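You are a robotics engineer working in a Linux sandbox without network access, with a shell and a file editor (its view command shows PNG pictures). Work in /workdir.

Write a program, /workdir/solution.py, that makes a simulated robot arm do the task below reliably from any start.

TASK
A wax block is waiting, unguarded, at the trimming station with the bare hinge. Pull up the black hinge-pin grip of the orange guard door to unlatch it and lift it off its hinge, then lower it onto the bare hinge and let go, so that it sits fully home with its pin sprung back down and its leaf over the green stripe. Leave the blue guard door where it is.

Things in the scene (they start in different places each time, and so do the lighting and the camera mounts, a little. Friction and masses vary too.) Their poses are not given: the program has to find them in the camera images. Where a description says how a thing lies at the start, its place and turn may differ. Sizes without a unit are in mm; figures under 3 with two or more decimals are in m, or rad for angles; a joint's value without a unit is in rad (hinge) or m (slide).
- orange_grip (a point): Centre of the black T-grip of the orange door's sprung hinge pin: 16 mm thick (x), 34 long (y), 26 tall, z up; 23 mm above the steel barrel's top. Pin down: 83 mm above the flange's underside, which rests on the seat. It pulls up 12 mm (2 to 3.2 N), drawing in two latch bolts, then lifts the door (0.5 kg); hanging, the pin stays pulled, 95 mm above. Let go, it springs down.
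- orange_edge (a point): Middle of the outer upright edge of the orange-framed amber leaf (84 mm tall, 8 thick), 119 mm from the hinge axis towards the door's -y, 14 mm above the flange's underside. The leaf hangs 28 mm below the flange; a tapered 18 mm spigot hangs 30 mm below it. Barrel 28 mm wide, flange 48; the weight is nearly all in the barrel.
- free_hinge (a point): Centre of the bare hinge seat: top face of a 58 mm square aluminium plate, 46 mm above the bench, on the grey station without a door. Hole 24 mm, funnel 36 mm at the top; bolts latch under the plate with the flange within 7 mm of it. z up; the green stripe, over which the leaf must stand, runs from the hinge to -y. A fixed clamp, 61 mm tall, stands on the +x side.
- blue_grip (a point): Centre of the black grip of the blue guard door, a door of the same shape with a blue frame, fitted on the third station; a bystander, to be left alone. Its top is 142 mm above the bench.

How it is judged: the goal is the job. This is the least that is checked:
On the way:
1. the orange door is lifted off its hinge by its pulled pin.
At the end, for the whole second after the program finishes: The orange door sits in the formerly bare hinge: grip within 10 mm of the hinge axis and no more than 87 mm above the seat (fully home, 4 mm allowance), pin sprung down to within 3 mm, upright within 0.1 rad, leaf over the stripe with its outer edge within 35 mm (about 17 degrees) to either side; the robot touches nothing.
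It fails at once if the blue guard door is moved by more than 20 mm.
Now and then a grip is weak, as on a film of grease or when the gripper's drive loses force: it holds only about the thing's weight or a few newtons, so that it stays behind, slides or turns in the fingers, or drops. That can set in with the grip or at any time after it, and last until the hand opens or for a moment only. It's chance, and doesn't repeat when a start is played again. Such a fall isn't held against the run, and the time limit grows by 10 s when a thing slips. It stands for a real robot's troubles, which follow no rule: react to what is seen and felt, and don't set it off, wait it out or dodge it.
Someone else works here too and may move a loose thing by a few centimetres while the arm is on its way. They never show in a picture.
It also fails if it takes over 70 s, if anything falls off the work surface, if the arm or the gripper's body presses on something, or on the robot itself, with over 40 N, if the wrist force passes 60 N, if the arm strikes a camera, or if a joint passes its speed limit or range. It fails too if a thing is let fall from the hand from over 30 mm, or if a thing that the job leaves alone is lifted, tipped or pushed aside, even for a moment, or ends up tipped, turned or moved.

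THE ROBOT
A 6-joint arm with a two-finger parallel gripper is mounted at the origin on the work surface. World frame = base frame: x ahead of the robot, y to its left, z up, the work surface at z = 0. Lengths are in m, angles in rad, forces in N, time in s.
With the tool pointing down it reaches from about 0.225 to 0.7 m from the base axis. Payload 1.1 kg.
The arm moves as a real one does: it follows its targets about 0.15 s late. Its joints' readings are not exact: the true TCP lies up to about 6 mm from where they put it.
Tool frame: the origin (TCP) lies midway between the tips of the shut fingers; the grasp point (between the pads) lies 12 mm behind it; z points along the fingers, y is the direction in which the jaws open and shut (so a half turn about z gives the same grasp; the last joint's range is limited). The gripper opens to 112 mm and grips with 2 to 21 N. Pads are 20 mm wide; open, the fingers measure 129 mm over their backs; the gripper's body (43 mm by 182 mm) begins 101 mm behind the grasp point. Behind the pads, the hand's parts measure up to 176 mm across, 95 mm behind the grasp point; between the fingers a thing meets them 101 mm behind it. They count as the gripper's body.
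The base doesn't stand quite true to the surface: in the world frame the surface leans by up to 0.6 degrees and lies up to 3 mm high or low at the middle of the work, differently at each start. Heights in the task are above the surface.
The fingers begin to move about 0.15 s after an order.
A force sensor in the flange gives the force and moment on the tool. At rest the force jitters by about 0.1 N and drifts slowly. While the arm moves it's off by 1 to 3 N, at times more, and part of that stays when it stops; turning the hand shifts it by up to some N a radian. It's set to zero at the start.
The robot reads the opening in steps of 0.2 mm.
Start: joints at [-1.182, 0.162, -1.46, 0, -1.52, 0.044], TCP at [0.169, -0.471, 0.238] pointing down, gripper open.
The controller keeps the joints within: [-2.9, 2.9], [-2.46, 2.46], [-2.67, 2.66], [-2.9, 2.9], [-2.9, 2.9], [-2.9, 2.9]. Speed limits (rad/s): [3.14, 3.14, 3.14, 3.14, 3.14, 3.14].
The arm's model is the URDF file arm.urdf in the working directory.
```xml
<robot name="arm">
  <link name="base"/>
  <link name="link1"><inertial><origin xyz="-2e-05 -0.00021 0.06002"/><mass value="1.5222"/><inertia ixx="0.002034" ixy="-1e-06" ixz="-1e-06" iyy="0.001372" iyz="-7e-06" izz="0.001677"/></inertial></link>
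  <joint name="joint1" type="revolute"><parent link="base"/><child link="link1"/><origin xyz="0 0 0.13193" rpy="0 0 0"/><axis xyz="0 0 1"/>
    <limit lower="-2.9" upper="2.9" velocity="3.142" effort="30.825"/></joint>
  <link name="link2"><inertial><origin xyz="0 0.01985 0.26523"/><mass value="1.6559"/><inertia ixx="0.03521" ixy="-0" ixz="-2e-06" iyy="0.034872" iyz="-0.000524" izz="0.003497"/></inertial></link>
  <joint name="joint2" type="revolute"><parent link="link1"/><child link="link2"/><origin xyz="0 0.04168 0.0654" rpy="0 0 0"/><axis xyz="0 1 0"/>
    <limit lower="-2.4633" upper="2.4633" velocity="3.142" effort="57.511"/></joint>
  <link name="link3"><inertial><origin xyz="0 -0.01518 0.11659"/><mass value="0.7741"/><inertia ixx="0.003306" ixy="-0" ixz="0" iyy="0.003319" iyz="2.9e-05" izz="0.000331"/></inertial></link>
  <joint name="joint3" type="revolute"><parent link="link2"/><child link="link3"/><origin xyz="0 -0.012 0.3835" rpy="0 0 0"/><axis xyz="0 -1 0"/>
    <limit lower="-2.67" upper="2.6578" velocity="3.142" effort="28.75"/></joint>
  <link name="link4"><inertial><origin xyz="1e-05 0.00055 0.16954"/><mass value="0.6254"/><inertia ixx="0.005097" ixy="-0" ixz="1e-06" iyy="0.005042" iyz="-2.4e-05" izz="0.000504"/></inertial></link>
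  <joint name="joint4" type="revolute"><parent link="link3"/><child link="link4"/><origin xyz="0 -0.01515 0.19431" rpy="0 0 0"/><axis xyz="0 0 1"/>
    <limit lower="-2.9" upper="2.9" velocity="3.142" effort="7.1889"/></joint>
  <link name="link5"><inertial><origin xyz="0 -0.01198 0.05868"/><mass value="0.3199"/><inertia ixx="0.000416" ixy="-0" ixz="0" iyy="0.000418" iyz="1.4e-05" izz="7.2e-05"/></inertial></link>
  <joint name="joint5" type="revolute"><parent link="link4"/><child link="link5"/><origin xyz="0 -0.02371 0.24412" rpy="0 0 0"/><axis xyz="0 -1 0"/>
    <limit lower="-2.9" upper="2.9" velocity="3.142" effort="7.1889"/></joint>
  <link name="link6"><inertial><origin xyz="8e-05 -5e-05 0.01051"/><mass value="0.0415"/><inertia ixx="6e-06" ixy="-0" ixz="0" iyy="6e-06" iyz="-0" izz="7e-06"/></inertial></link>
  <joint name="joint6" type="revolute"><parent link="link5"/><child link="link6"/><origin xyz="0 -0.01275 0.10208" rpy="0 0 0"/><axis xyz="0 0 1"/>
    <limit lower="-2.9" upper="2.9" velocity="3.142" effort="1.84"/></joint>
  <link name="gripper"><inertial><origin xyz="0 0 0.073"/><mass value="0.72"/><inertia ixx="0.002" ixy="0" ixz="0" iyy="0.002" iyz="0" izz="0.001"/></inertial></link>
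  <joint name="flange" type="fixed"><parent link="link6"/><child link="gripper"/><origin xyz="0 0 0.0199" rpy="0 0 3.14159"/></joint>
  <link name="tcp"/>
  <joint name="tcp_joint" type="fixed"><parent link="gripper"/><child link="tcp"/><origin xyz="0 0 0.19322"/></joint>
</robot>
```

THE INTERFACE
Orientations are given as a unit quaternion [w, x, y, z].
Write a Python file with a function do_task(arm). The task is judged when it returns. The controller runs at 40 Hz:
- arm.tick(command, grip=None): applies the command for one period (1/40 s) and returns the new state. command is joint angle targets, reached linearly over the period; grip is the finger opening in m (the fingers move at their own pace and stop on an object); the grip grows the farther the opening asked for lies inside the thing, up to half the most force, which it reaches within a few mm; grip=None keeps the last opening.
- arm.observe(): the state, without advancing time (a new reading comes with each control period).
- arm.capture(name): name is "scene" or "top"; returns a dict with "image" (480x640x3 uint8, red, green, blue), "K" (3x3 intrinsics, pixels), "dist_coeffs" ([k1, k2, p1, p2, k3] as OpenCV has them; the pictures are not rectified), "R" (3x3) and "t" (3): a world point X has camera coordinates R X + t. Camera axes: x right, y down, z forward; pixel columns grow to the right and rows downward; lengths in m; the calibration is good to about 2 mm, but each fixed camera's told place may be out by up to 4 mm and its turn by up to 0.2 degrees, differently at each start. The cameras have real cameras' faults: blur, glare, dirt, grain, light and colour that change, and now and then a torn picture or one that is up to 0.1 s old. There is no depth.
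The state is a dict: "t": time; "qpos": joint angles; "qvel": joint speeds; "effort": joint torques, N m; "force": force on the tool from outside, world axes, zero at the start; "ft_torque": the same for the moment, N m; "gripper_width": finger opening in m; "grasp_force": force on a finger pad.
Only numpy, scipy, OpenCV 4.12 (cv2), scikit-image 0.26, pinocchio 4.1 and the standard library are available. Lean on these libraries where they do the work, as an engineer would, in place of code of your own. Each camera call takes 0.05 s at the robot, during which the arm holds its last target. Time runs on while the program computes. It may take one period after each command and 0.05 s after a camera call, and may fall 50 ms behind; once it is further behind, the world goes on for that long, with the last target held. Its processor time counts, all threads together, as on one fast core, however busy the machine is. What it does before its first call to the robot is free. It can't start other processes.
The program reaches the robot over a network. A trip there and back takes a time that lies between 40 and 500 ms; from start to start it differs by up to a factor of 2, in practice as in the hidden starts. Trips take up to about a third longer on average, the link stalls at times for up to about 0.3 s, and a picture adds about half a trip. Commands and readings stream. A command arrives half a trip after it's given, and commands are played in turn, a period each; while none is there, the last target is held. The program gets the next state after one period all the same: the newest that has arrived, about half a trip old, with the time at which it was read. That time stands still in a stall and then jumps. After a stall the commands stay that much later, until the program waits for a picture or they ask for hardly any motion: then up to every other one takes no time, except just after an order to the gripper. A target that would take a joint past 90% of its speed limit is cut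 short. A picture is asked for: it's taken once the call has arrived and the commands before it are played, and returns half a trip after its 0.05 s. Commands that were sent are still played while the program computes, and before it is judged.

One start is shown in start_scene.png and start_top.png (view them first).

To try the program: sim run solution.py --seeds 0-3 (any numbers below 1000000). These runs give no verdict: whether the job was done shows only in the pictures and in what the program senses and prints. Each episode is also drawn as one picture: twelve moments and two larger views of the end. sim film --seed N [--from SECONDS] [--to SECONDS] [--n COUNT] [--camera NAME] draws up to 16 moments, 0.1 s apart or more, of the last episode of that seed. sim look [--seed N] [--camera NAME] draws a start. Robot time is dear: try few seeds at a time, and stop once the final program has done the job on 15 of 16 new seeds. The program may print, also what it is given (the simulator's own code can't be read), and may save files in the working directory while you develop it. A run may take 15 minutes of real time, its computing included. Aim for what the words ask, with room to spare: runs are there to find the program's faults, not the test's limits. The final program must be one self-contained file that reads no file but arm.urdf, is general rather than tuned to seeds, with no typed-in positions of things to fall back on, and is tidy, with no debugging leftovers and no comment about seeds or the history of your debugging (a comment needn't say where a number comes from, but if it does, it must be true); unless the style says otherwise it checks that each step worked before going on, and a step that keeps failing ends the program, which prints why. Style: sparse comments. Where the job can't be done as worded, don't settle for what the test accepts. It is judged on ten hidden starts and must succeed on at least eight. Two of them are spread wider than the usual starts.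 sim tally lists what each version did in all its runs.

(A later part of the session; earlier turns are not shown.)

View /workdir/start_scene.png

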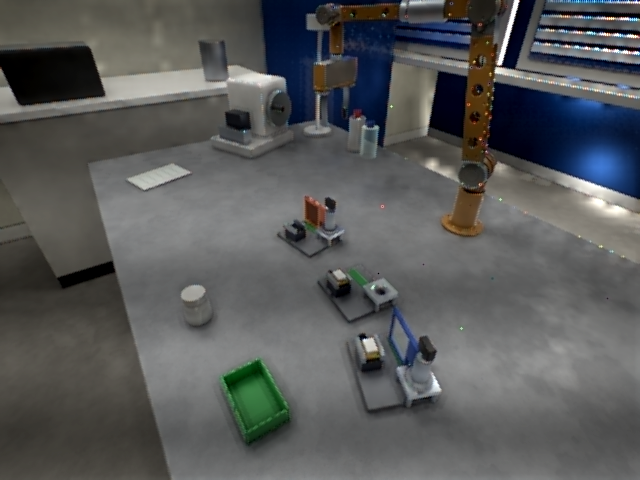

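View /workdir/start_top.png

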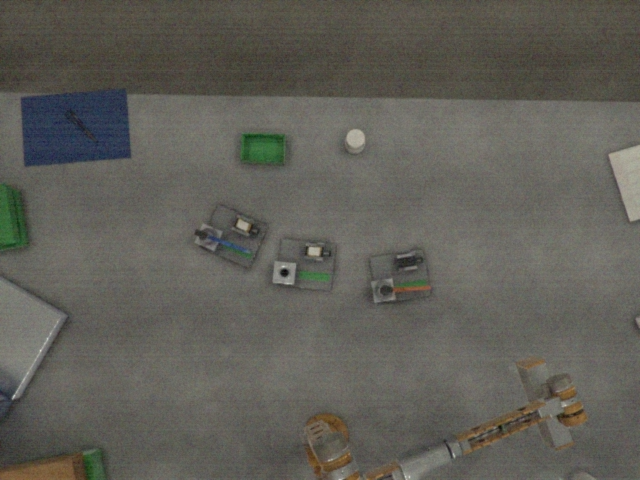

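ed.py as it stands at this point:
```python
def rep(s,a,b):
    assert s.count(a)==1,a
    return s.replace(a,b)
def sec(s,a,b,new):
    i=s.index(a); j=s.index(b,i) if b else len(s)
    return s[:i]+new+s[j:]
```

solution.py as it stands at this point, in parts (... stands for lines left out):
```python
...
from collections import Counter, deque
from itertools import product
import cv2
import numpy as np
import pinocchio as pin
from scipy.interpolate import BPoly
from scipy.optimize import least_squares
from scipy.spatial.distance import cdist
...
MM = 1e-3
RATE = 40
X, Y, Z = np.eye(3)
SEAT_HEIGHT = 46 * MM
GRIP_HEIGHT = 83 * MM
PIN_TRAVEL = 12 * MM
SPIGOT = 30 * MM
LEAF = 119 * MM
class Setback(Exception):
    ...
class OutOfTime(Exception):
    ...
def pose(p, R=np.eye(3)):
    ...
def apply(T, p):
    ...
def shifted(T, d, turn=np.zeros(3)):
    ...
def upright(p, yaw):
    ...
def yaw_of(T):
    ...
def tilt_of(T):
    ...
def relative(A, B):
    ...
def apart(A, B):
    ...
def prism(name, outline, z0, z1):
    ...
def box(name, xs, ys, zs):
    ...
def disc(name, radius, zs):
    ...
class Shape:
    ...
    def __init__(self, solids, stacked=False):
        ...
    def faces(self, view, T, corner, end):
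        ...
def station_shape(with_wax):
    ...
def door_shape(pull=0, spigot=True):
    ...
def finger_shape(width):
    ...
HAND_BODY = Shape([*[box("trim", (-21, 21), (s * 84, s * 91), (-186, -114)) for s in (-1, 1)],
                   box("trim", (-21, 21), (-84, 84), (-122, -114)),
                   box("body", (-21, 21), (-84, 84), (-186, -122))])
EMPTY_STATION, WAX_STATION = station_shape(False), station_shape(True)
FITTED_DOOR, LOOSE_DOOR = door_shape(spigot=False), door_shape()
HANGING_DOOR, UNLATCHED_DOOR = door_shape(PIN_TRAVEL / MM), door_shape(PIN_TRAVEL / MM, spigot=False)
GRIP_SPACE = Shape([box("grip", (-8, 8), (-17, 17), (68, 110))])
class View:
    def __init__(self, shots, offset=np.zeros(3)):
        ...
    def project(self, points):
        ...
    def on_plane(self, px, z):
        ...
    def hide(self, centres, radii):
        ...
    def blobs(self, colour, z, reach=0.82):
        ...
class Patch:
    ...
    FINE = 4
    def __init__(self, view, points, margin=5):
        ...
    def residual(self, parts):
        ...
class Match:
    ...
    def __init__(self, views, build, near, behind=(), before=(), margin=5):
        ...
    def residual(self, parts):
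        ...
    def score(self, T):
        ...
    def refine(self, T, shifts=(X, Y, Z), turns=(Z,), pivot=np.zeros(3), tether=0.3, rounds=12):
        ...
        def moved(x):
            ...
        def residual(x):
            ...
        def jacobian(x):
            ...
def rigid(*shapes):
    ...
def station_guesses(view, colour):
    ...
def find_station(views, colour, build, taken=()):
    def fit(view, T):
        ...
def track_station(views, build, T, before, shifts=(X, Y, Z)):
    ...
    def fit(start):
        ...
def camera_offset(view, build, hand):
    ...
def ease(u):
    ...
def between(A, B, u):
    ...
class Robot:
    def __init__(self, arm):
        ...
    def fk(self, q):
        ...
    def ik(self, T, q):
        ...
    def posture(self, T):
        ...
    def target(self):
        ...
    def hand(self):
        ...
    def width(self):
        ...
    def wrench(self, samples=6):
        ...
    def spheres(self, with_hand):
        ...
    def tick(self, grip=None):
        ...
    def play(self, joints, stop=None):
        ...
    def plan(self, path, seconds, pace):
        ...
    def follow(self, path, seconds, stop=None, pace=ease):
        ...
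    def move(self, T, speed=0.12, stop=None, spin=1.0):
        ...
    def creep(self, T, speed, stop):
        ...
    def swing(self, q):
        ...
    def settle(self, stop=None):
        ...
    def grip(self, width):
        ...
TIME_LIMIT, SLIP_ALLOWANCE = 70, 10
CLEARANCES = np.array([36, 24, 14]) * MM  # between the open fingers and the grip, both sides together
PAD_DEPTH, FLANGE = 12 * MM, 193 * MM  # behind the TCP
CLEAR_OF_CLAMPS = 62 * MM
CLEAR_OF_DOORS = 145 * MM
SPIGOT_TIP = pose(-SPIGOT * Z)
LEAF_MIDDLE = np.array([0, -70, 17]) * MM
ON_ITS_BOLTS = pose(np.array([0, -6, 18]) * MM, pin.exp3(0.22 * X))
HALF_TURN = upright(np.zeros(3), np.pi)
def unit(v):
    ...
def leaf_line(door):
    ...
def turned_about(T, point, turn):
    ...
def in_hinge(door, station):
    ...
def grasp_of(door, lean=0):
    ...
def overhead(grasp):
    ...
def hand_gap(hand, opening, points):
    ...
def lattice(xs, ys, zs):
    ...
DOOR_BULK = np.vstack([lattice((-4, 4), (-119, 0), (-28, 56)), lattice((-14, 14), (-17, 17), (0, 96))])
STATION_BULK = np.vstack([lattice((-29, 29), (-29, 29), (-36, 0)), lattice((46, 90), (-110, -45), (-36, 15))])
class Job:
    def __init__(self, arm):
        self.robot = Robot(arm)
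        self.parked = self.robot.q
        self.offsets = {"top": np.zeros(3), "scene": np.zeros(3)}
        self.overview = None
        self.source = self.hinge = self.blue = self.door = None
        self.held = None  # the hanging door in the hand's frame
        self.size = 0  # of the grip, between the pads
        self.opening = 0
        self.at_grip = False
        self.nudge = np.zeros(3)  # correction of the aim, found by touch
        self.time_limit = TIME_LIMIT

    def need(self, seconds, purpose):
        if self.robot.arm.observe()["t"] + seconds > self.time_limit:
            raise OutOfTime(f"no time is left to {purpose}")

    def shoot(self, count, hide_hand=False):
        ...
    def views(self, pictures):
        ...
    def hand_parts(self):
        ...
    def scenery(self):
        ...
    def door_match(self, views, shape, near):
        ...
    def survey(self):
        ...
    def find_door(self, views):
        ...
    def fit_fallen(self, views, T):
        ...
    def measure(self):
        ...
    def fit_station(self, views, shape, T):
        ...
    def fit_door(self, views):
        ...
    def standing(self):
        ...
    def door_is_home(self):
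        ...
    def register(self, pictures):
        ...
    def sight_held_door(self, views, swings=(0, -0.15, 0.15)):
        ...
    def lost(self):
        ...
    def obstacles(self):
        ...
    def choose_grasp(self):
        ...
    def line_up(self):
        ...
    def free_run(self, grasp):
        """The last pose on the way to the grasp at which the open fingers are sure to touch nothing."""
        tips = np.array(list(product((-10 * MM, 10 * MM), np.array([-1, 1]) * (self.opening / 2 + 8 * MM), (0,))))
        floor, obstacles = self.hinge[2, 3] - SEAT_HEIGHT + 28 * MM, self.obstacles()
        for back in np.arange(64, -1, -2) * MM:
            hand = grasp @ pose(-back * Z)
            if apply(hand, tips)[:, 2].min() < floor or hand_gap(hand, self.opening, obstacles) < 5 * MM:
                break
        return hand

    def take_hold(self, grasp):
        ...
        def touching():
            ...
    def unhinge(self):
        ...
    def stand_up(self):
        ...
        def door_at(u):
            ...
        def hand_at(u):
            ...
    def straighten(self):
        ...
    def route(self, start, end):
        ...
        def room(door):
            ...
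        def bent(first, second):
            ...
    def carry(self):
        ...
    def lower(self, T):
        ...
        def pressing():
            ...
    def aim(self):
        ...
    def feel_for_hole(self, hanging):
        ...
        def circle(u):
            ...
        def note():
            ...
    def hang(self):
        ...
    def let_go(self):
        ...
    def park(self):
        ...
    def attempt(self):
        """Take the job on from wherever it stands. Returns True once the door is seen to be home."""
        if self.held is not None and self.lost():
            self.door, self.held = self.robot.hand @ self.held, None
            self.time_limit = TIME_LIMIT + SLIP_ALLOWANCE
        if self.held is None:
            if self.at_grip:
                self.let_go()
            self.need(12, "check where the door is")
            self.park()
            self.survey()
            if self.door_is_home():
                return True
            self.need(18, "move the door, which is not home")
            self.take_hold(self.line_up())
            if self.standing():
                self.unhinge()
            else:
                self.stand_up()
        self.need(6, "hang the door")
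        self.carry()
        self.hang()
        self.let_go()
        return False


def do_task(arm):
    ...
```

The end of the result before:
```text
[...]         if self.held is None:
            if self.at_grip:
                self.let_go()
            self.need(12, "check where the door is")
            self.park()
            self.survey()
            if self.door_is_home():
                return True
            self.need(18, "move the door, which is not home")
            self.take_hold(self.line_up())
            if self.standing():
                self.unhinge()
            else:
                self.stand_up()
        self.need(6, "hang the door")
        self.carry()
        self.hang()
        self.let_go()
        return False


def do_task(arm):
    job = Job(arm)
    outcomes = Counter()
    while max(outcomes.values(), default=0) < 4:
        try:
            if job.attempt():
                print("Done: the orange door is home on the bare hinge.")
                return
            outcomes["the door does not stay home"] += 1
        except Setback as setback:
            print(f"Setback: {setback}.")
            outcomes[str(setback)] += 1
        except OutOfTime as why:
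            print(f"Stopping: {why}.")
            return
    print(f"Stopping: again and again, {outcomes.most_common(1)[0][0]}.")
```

```bash
cd /workdir; python3 - <<'E'
from ed import *
s=open('p3.py').read()
s=rep(s,'        self.time_limit = TIME_LIMIT\n','        self.allowance = 0\n')
s=rep(s,'self.time_limit = TIME_LIMIT + SLIP_ALLOWANCE','self.allowance = SLIP_ALLOWANCE')
s=rep(s,'> self.time_limit','> TIME_LIMIT')
s=rep(s,'need(18,','need(18 - self.allowance,'); s=rep(s,'need(6,','need(6 - self.allowance,')
s=rep(s,'The last pose on the way to the grasp at which the open fingers are sure to touch nothing.','The pose on the way to the grasp from which the open fingers might touch the bench or a station.')
open('p3.py','w').write(s)
E
cat p1.py p2.py p3.py | grep -v "^ *dbg(" > solution.py; grep -nE "dbg|seed|pickle" solution.py; sim run solution.py --seeds 1000-1007 | tee f1.txt
```

```text
seed 1000: ran (30.41 s, 4.51 s of it while the program computed)
  peaks (forces smoothed over 0.04 s; joint_speed as a share of its limit): {'wrist_N': 5.89, 'joint_speed': 0.64}
  printed:
    Done: the orange door is home on the bare hinge.
seed 1001: ran (31.72 s, 5.43 s of it while the program computed)
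  peaks (forces smoothed over 0.04 s; joint_speed as a share of its limit): {'wrist_N': 6.26, 'joint_speed': 0.66}
  printed:
    Done: the orange door is home on the bare hinge.
seed 1002: ran (32.08 s, 6.03 s of it while the program computed)
  peaks (forces smoothed over 0.04 s; joint_speed as a share of its limit): {'wrist_N': 5.28, 'joint_speed': 0.66}
  printed:
    Done: the orange door is home on the bare hinge.
seed 1003: ran (33.19 s, 7.07 s of it while the program computed)
  peaks (forces smoothed over 0.04 s; joint_speed as a share of its limit): {'wrist_N': 5.21, 'joint_speed': 0.41}
  printed:
    Done: the orange door is home on the bare hinge.
seed 1004: ran (36.24 s, 7.69 s of it while the program computed)
  peaks (forces smoothed over 0.04 s; joint_speed as a share of its limit): {'wrist_N': 5.5, 'joint_speed': 0.62}
  printed:
    Done: the orange door is home on the bare hinge.
seed 1005: ran (31.9 s, 6.9 s of it while the program computed)
  peaks (forces smoothed over 0.04 s; joint_speed as a share of its limit): {'wrist_N': 5.73, 'joint_speed': 0.61}
  printed:
    Done: the orange door is home on the bare hinge.
seed 1006: ran (30.31 s, 5.19 s of it while the program computed)
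  peaks (forces smoothed over 0.04 s; joint_speed as a share of its limit): {'wrist_N': 6.31, 'joint_speed': 0.42}
  printed:
    Done: the orange door is home on the bare hinge.
seed 1007: ran (31.54 s, 5.53 s of it while the program computed)
  peaks (forces smoothed over 0.04 s; joint_speed as a share of its limit): {'wrist_N': 5.23, 'joint_speed': 0.63}
  printed:
    Done: the orange door is home on the bare hinge.
seed 1000 drawn, picture: /workdir/pics/film_66_1000.png
seed 1001 drawn, picture: /workdir/pics/film_66_1001.png
seed 1002 drawn, picture: /workdir/pics/film_66_1002.png
seed 1003 drawn, picture: /workdir/pics/film_66_1003.png
seed 1004 drawn, picture: /workdir/pics/film_66_1004.png
seed 1005 drawn, picture: /workdir/pics/film_66_1005.png
seed 1006 drawn, picture: /workdir/pics/film_66_1006.png
seed 1007 drawn, picture: /workdir/pics/film_66_1007.png
8 run
```

```bash
cd /workdir; sim run solution.py --seeds 1008-1015 | grep -vE "drawn|printed"; python3 - <<'E'
import cv2,glob,numpy as np
for name,r in (('a',range(1000,1008)),('b',range(1008,1016))):
    T=[]
    for s in r:
        im=cv2.imread(glob.glob(f'pics/film_*_{s}.png')[0])[675:]
        t=cv2.resize(np.hstack([im[140:350,150:470],im[160:370,790:1040]]),None,fx=1.75,fy=1.75,interpolation=cv2.INTER_CUBIC); cv2.putText(t,str(s),(5,22),0,.7,(0,255,255),2); T.append(t)
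    cv2.imwrite(f'pics/{name}.png',np.vstack([np.hstack(T[i:i+2]) for i in range(0,8,2)]))
E
sim tally | tail -30
```

View /workdir/pics/a.png

View /workdir/pics/b.png

```text
seed 1008: ran (35.17 s, 5.92 s of it while the program computed)
  peaks (forces smoothed over 0.04 s; joint_speed as a share of its limit): {'wrist_N': 6.34, 'joint_speed': 0.62}
    Done: the orange door is home on the bare hinge.
seed 1009: ran (57.36 s, 8.16 s of it while the program computed)
  peaks (forces smoothed over 0.04 s; joint_speed as a share of its limit): {'wrist_N': 13.45, 'joint_speed': 0.64}
    Setback: the spigot caught in the funnel.
    Setback: the spigot caught in the funnel.
    Done: the orange door is home on the bare hinge.
seed 1010: ran (29.73 s, 5.69 s of it while the program computed)
  peaks (forces smoothed over 0.04 s; joint_speed as a share of its limit): {'wrist_N': 5.52, 'joint_speed': 0.53}
    Done: the orange door is home on the bare hinge.
seed 1011: ran (34.65 s, 6.36 s of it while the program computed)
  peaks (forces smoothed over 0.04 s; joint_speed as a share of its limit): {'wrist_N': 5.2, 'joint_speed': 0.56}
    Done: the orange door is home on the bare hinge.
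seed 1012: ran (61.03 s, 11.0 s of it while the program computed)
  peaks (forces smoothed over 0.04 s; joint_speed as a share of its limit): {'wrist_N': 5.51, 'joint_speed': 0.41}
    Setback: the grip does not hold the door.
    Setback: the grip does not hold the door.
    Setback: the grip does not hold the door.
    Stopping: no time is left to move the door, which is not home.
seed 1013: ran (29.74 s, 5.22 s of it while the program computed)
  peaks (forces smoothed over 0.04 s; joint_speed as a share of its limit): {'wrist_N': 5.7, 'joint_speed': 0.6}
    Done: the orange door is home on the bare hinge.
seed 1014: ran (33.76 s, 6.28 s of it while the program computed)
  peaks (forces smoothed over 0.04 s; joint_speed as a share of its limit): {'wrist_N': 5.91, 'joint_speed': 0.41}
    Done: the orange door is home on the bare hinge.
seed 1015: ran (30.34 s, 6.12 s of it while the program computed)
  peaks (forces smoothed over 0.04 s; joint_speed as a share of its limit): {'wrist_N': 6.33, 'joint_speed': 0.4}
    Done: the orange door is home on the bare hinge.
8 run
versions 1-4: 19 runs
version 5, run.py: 6 runs, on seeds 116-121; peak wrist force 15 N, highest fall 0 mm, largest shift of a thing to be left alone 0 mm
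version 6, run.py: 9 runs, on seeds 116,200-207; peak wrist force 24 N, highest fall 0 mm, largest shift of a thing to be left alone 0 mm
version 7, run.py: 2 runs, on seeds 205,207; peak wrist force 6 N, highest fall 0 mm, largest shift of a thing to be left alone 0 mm
version 8, runm.py: 4 runs, on seeds 208-211; peak wrist force 24 N, highest fall 0 mm, largest shift of a thing to be left alone 0 mm
version 9, runw.py: 1 runs, on seeds 209; peak wrist force 7 N, highest fall 0 mm, largest shift of a thing to be left alone 0 mm
version 10, rund.py: 5 runs, on seeds 2,212-215; peak wrist force 61 N, highest fall 66 mm, largest shift of a thing to be left alone 0 mm
version 11, runw.py: 1 runs, on seeds 209; peak wrist force 7 N, highest fall 0 mm, largest shift of a thing to be left alone 0 mm
version 12, rund.py: 4 runs, on seeds 212,216-218; peak wrist force 13 N, highest fall 66 mm, largest shift of a thing to be left alone 0 mm
version 13, rund.py: 3 runs, on seeds 212,216-217; peak wrist force 8 N, highest fall 66 mm, largest shift of a thing to be left alone 0 mm
version 14, rund.py: 3 runs, on seeds 212,219-220; peak wrist force 17 N, highest fall 65 mm, largest shift of a thing to be left alone 0 mm
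version 15, runv.py: 1 runs, on seeds 221; peak wrist force 6 N, highest fall 0 mm, largest shift of a thing to be left alone 0 mm
version 16, solution.py as it stands: 16 runs, on seeds 1000-1015; peak wrist force 13 N, highest fall 0 mm, largest shift of a thing to be left alone 0 mm
```

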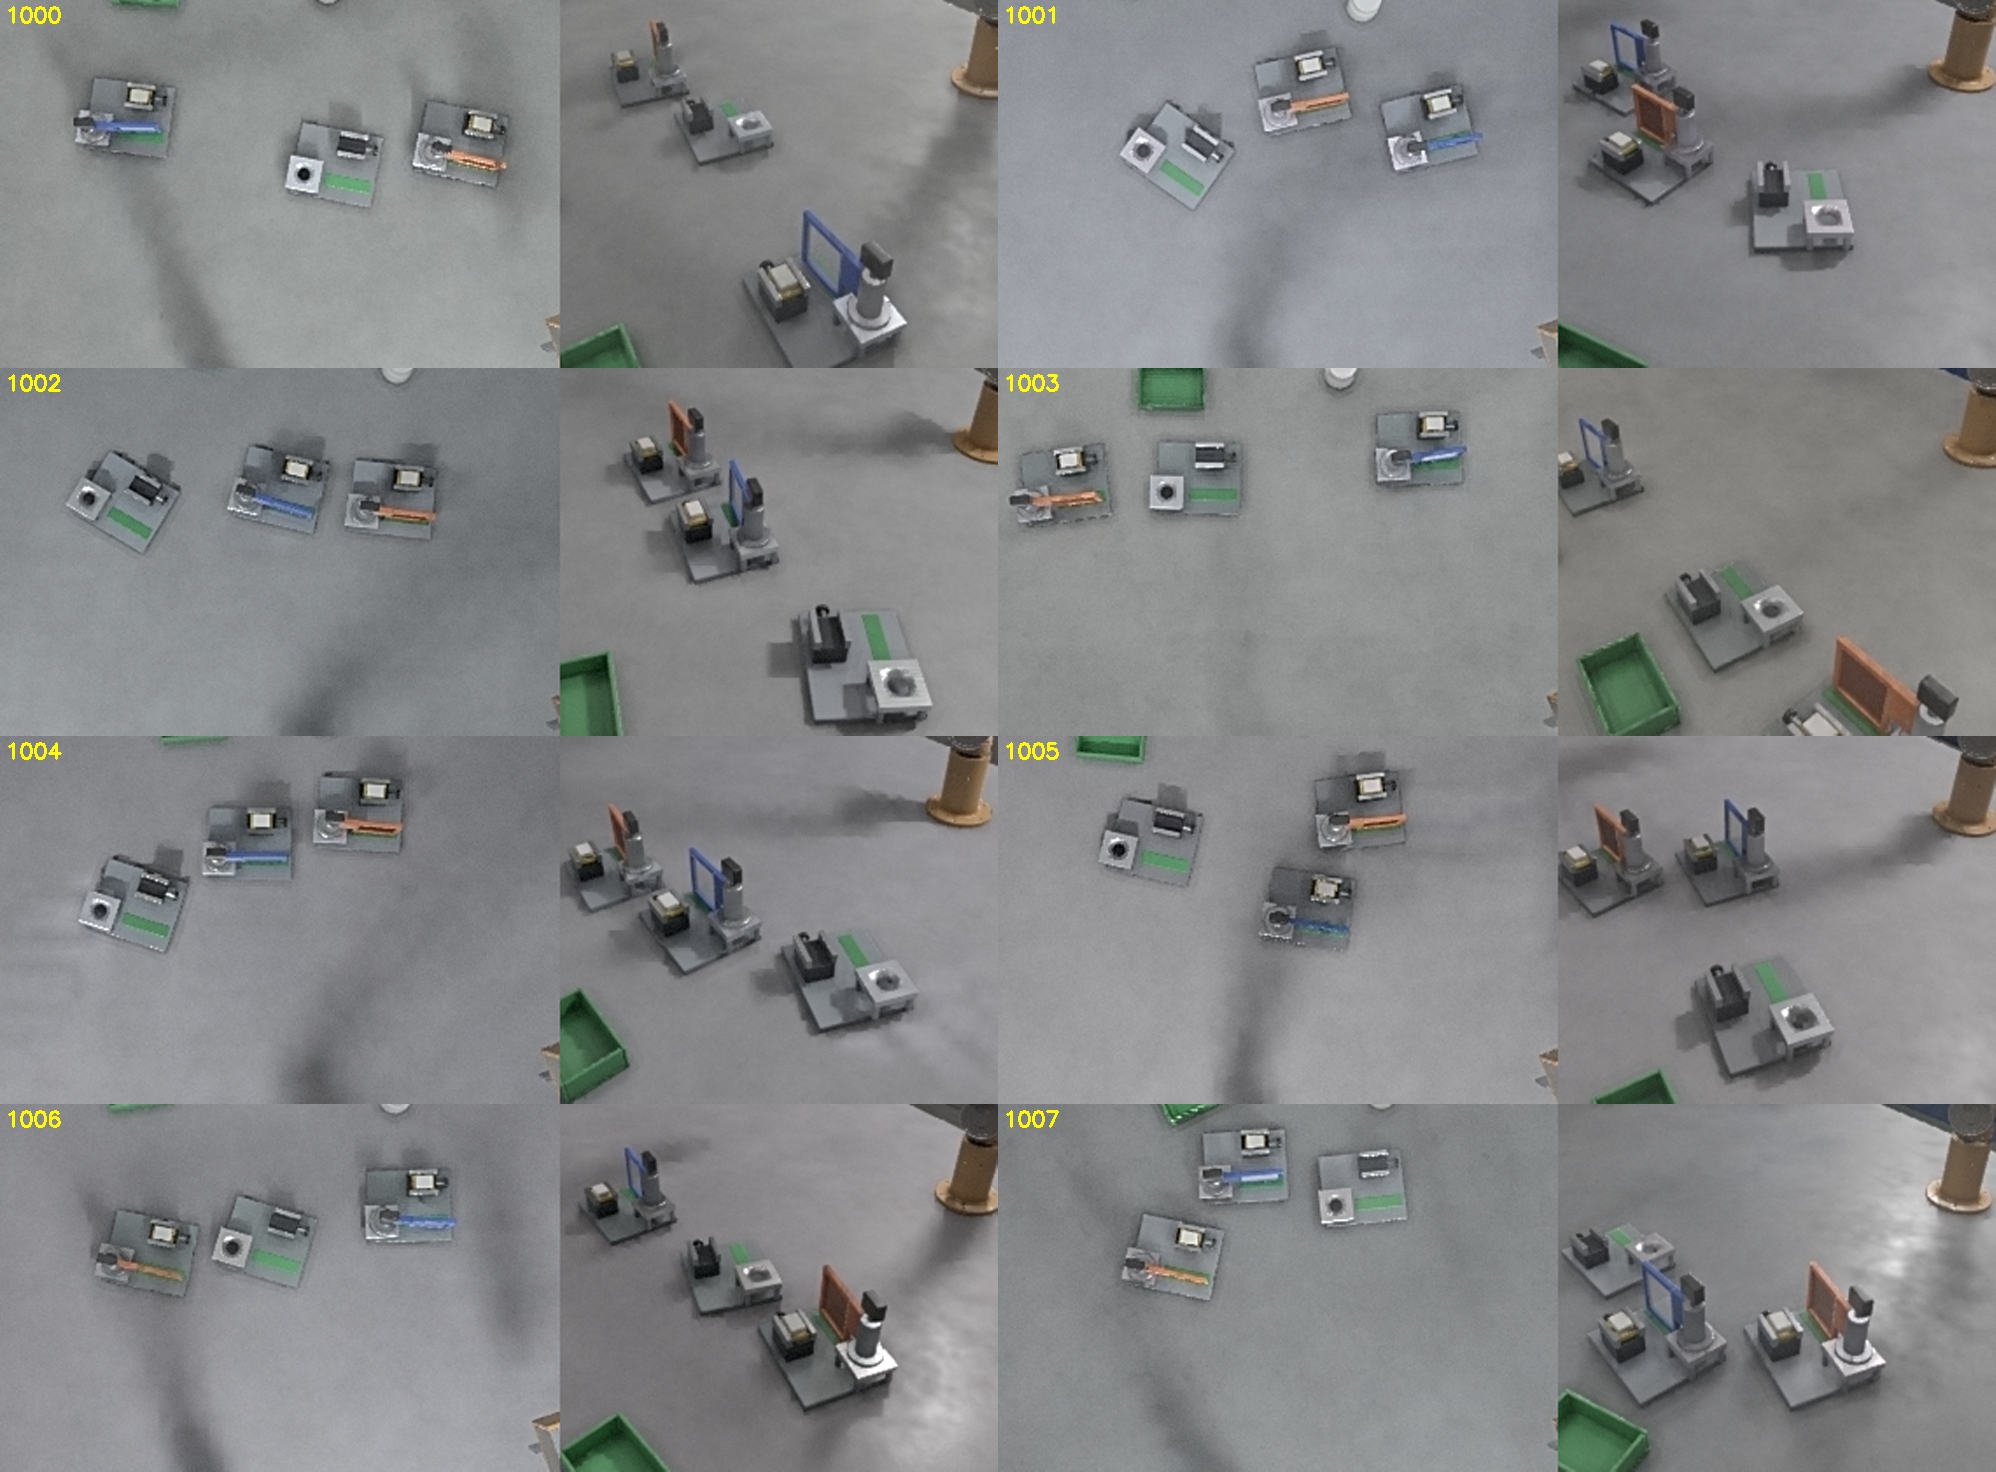

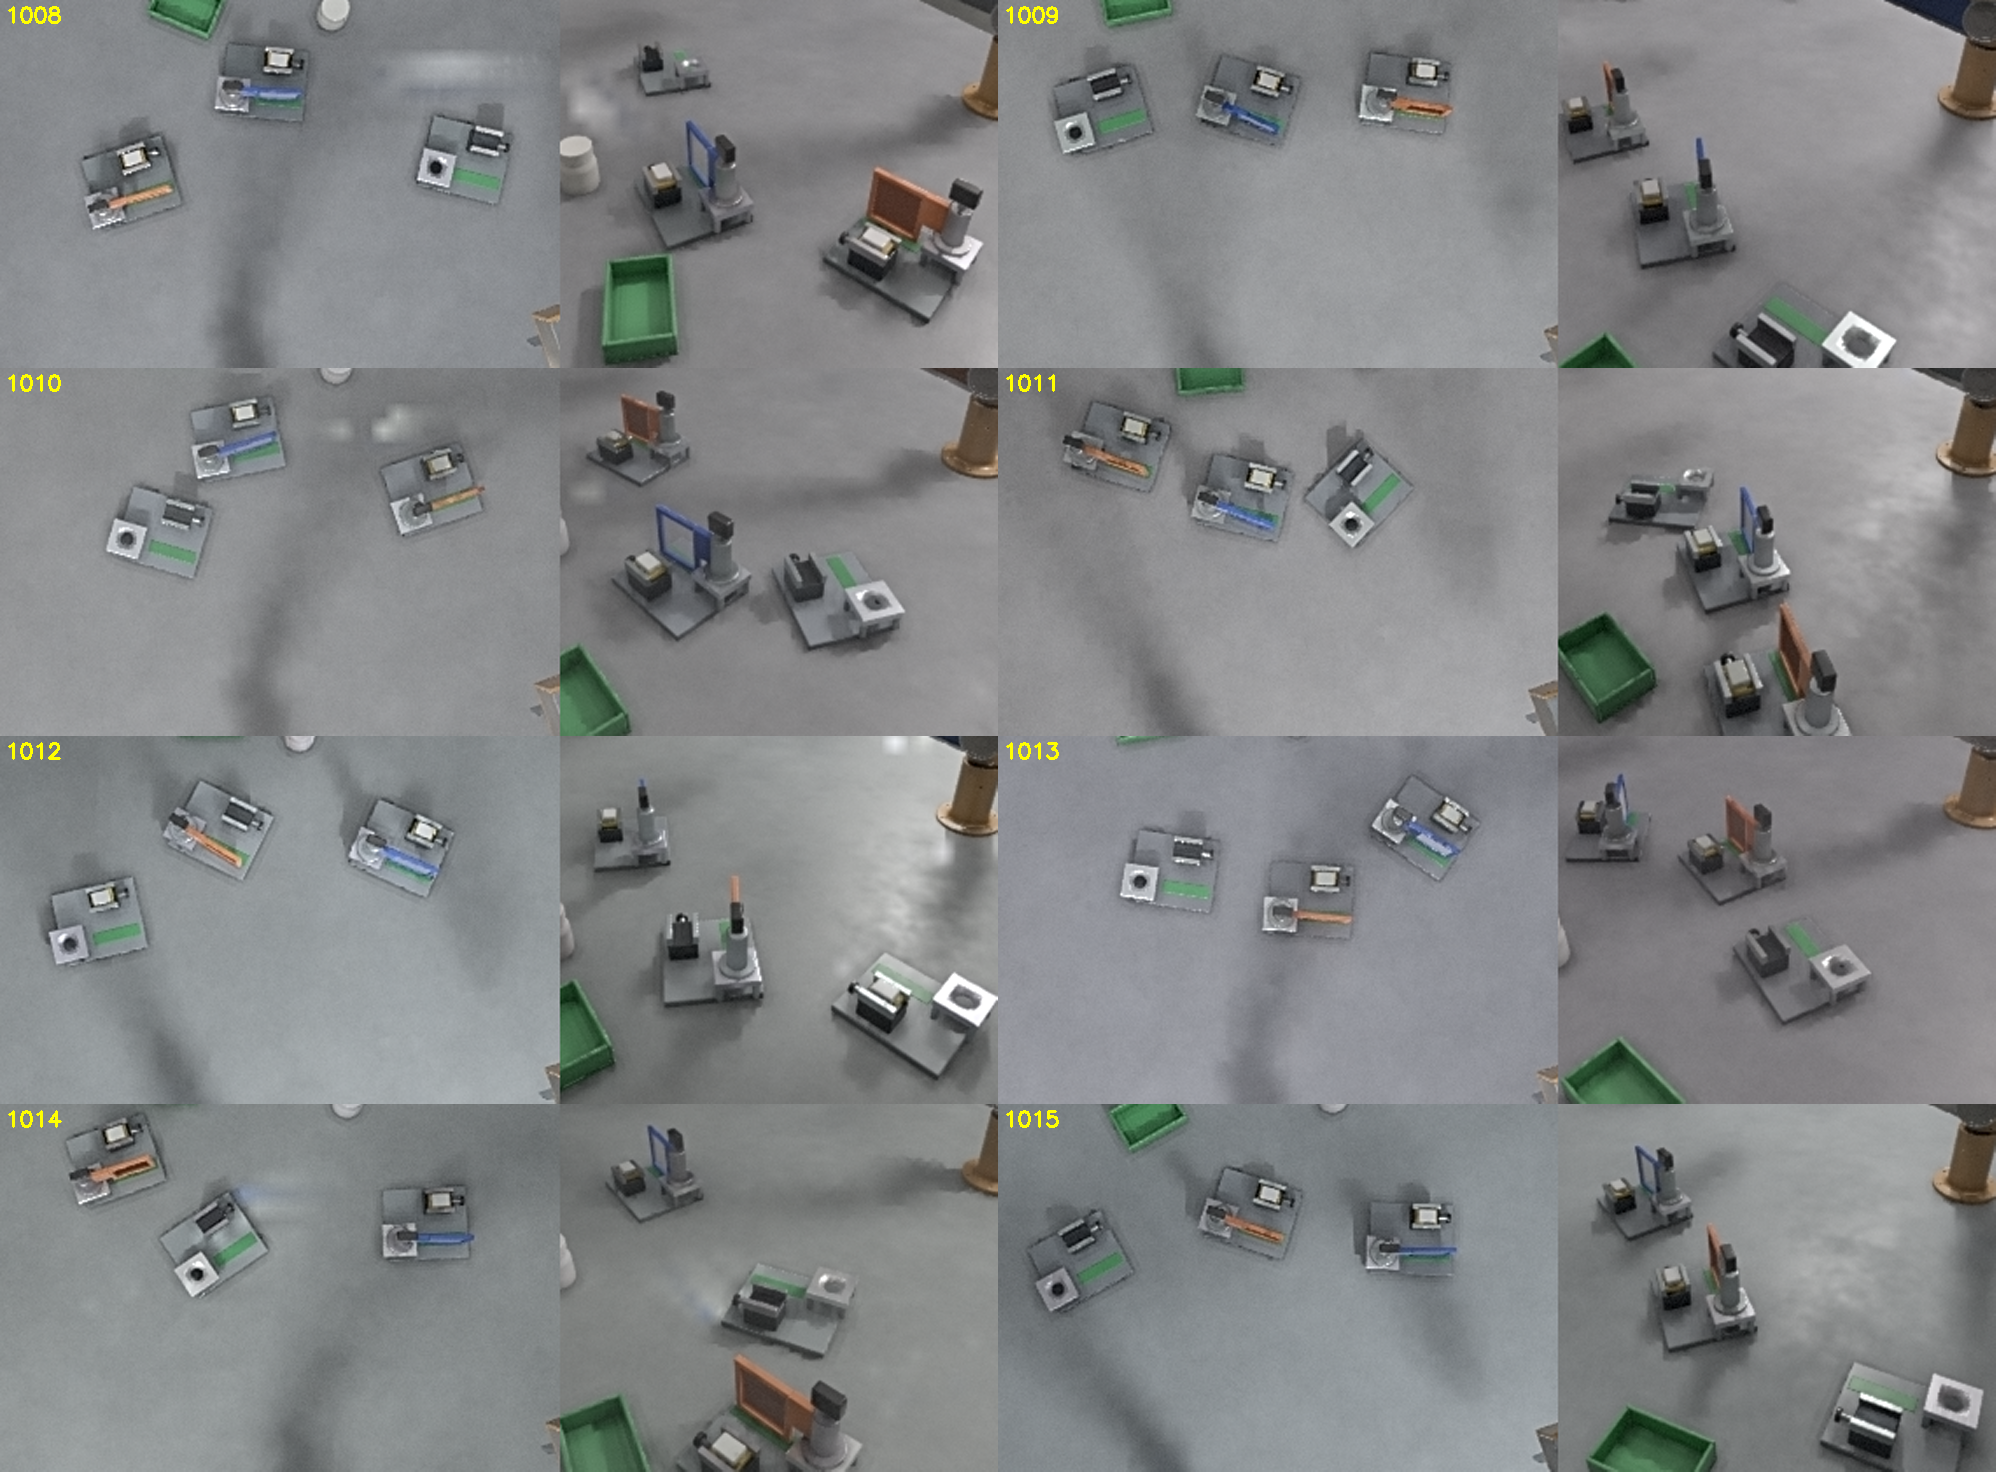

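```bash
cd /workdir; f=$(sim film --seed 1012 --from 11 --to 17 --n 6 --camera scene | grep -o '/workdir[^ ]*png'); cp $f pics/a.png; grep -nE "^(import|from)|open\(|#" solution.py
```

View /workdir/pics/a.png

```text
6:from collections import Counter, deque
7:from itertools import product
9:import cv2
10:import numpy as np
11:import pinocchio as pin
12:from scipy.interpolate import BPoly
13:from scipy.optimize import least_squares
14:from scipy.spatial.distance import cdist
68:# ---- Shapes, in mm. Faces that share a label share a colour. ----
164:# ---- Vision: render the shapes, and move them until they match the pictures. ----
274:            # Half the true slope: with sharp renderings, plain Gauss-Newton steps fall short.
351:# ---- The arm. ----
485:# ---- The job. ----
488:CLEARANCES = np.array([36, 24, 14]) * MM  # between the open fingers and the grip, both sides together
489:PAD_DEPTH, FLANGE = 12 * MM, 193 * MM  # behind the TCP
518:        # Towards the leaf, nearly over the centre of mass.
521:        # The door lies on its side: level jaws keep both fingers off the bench.
558:        self.held = None  # the hanging door in the hand's frame
559:        self.size = 0  # of the grip, between the pads
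562:        self.nudge = np.zeros(3)  # correction of the aim, found by touch
763:        if robot.width > self.size + 6 * MM and self.standing():  # the tips have caught the barrel
775:        # The hold is checked with the spigot still in its hole, where the door can be set back.
902:        # A slight tilt is kept: the door would only swing back, and the seat straightens it.
925:        # The moment gives the sideways push with less noise than the force does.
```

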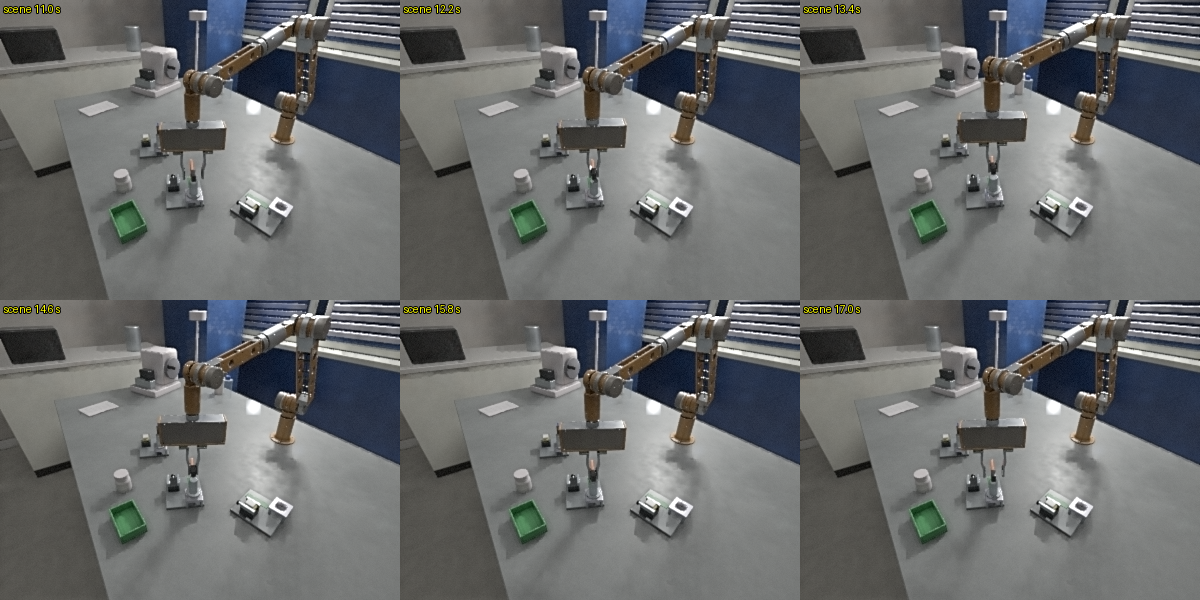

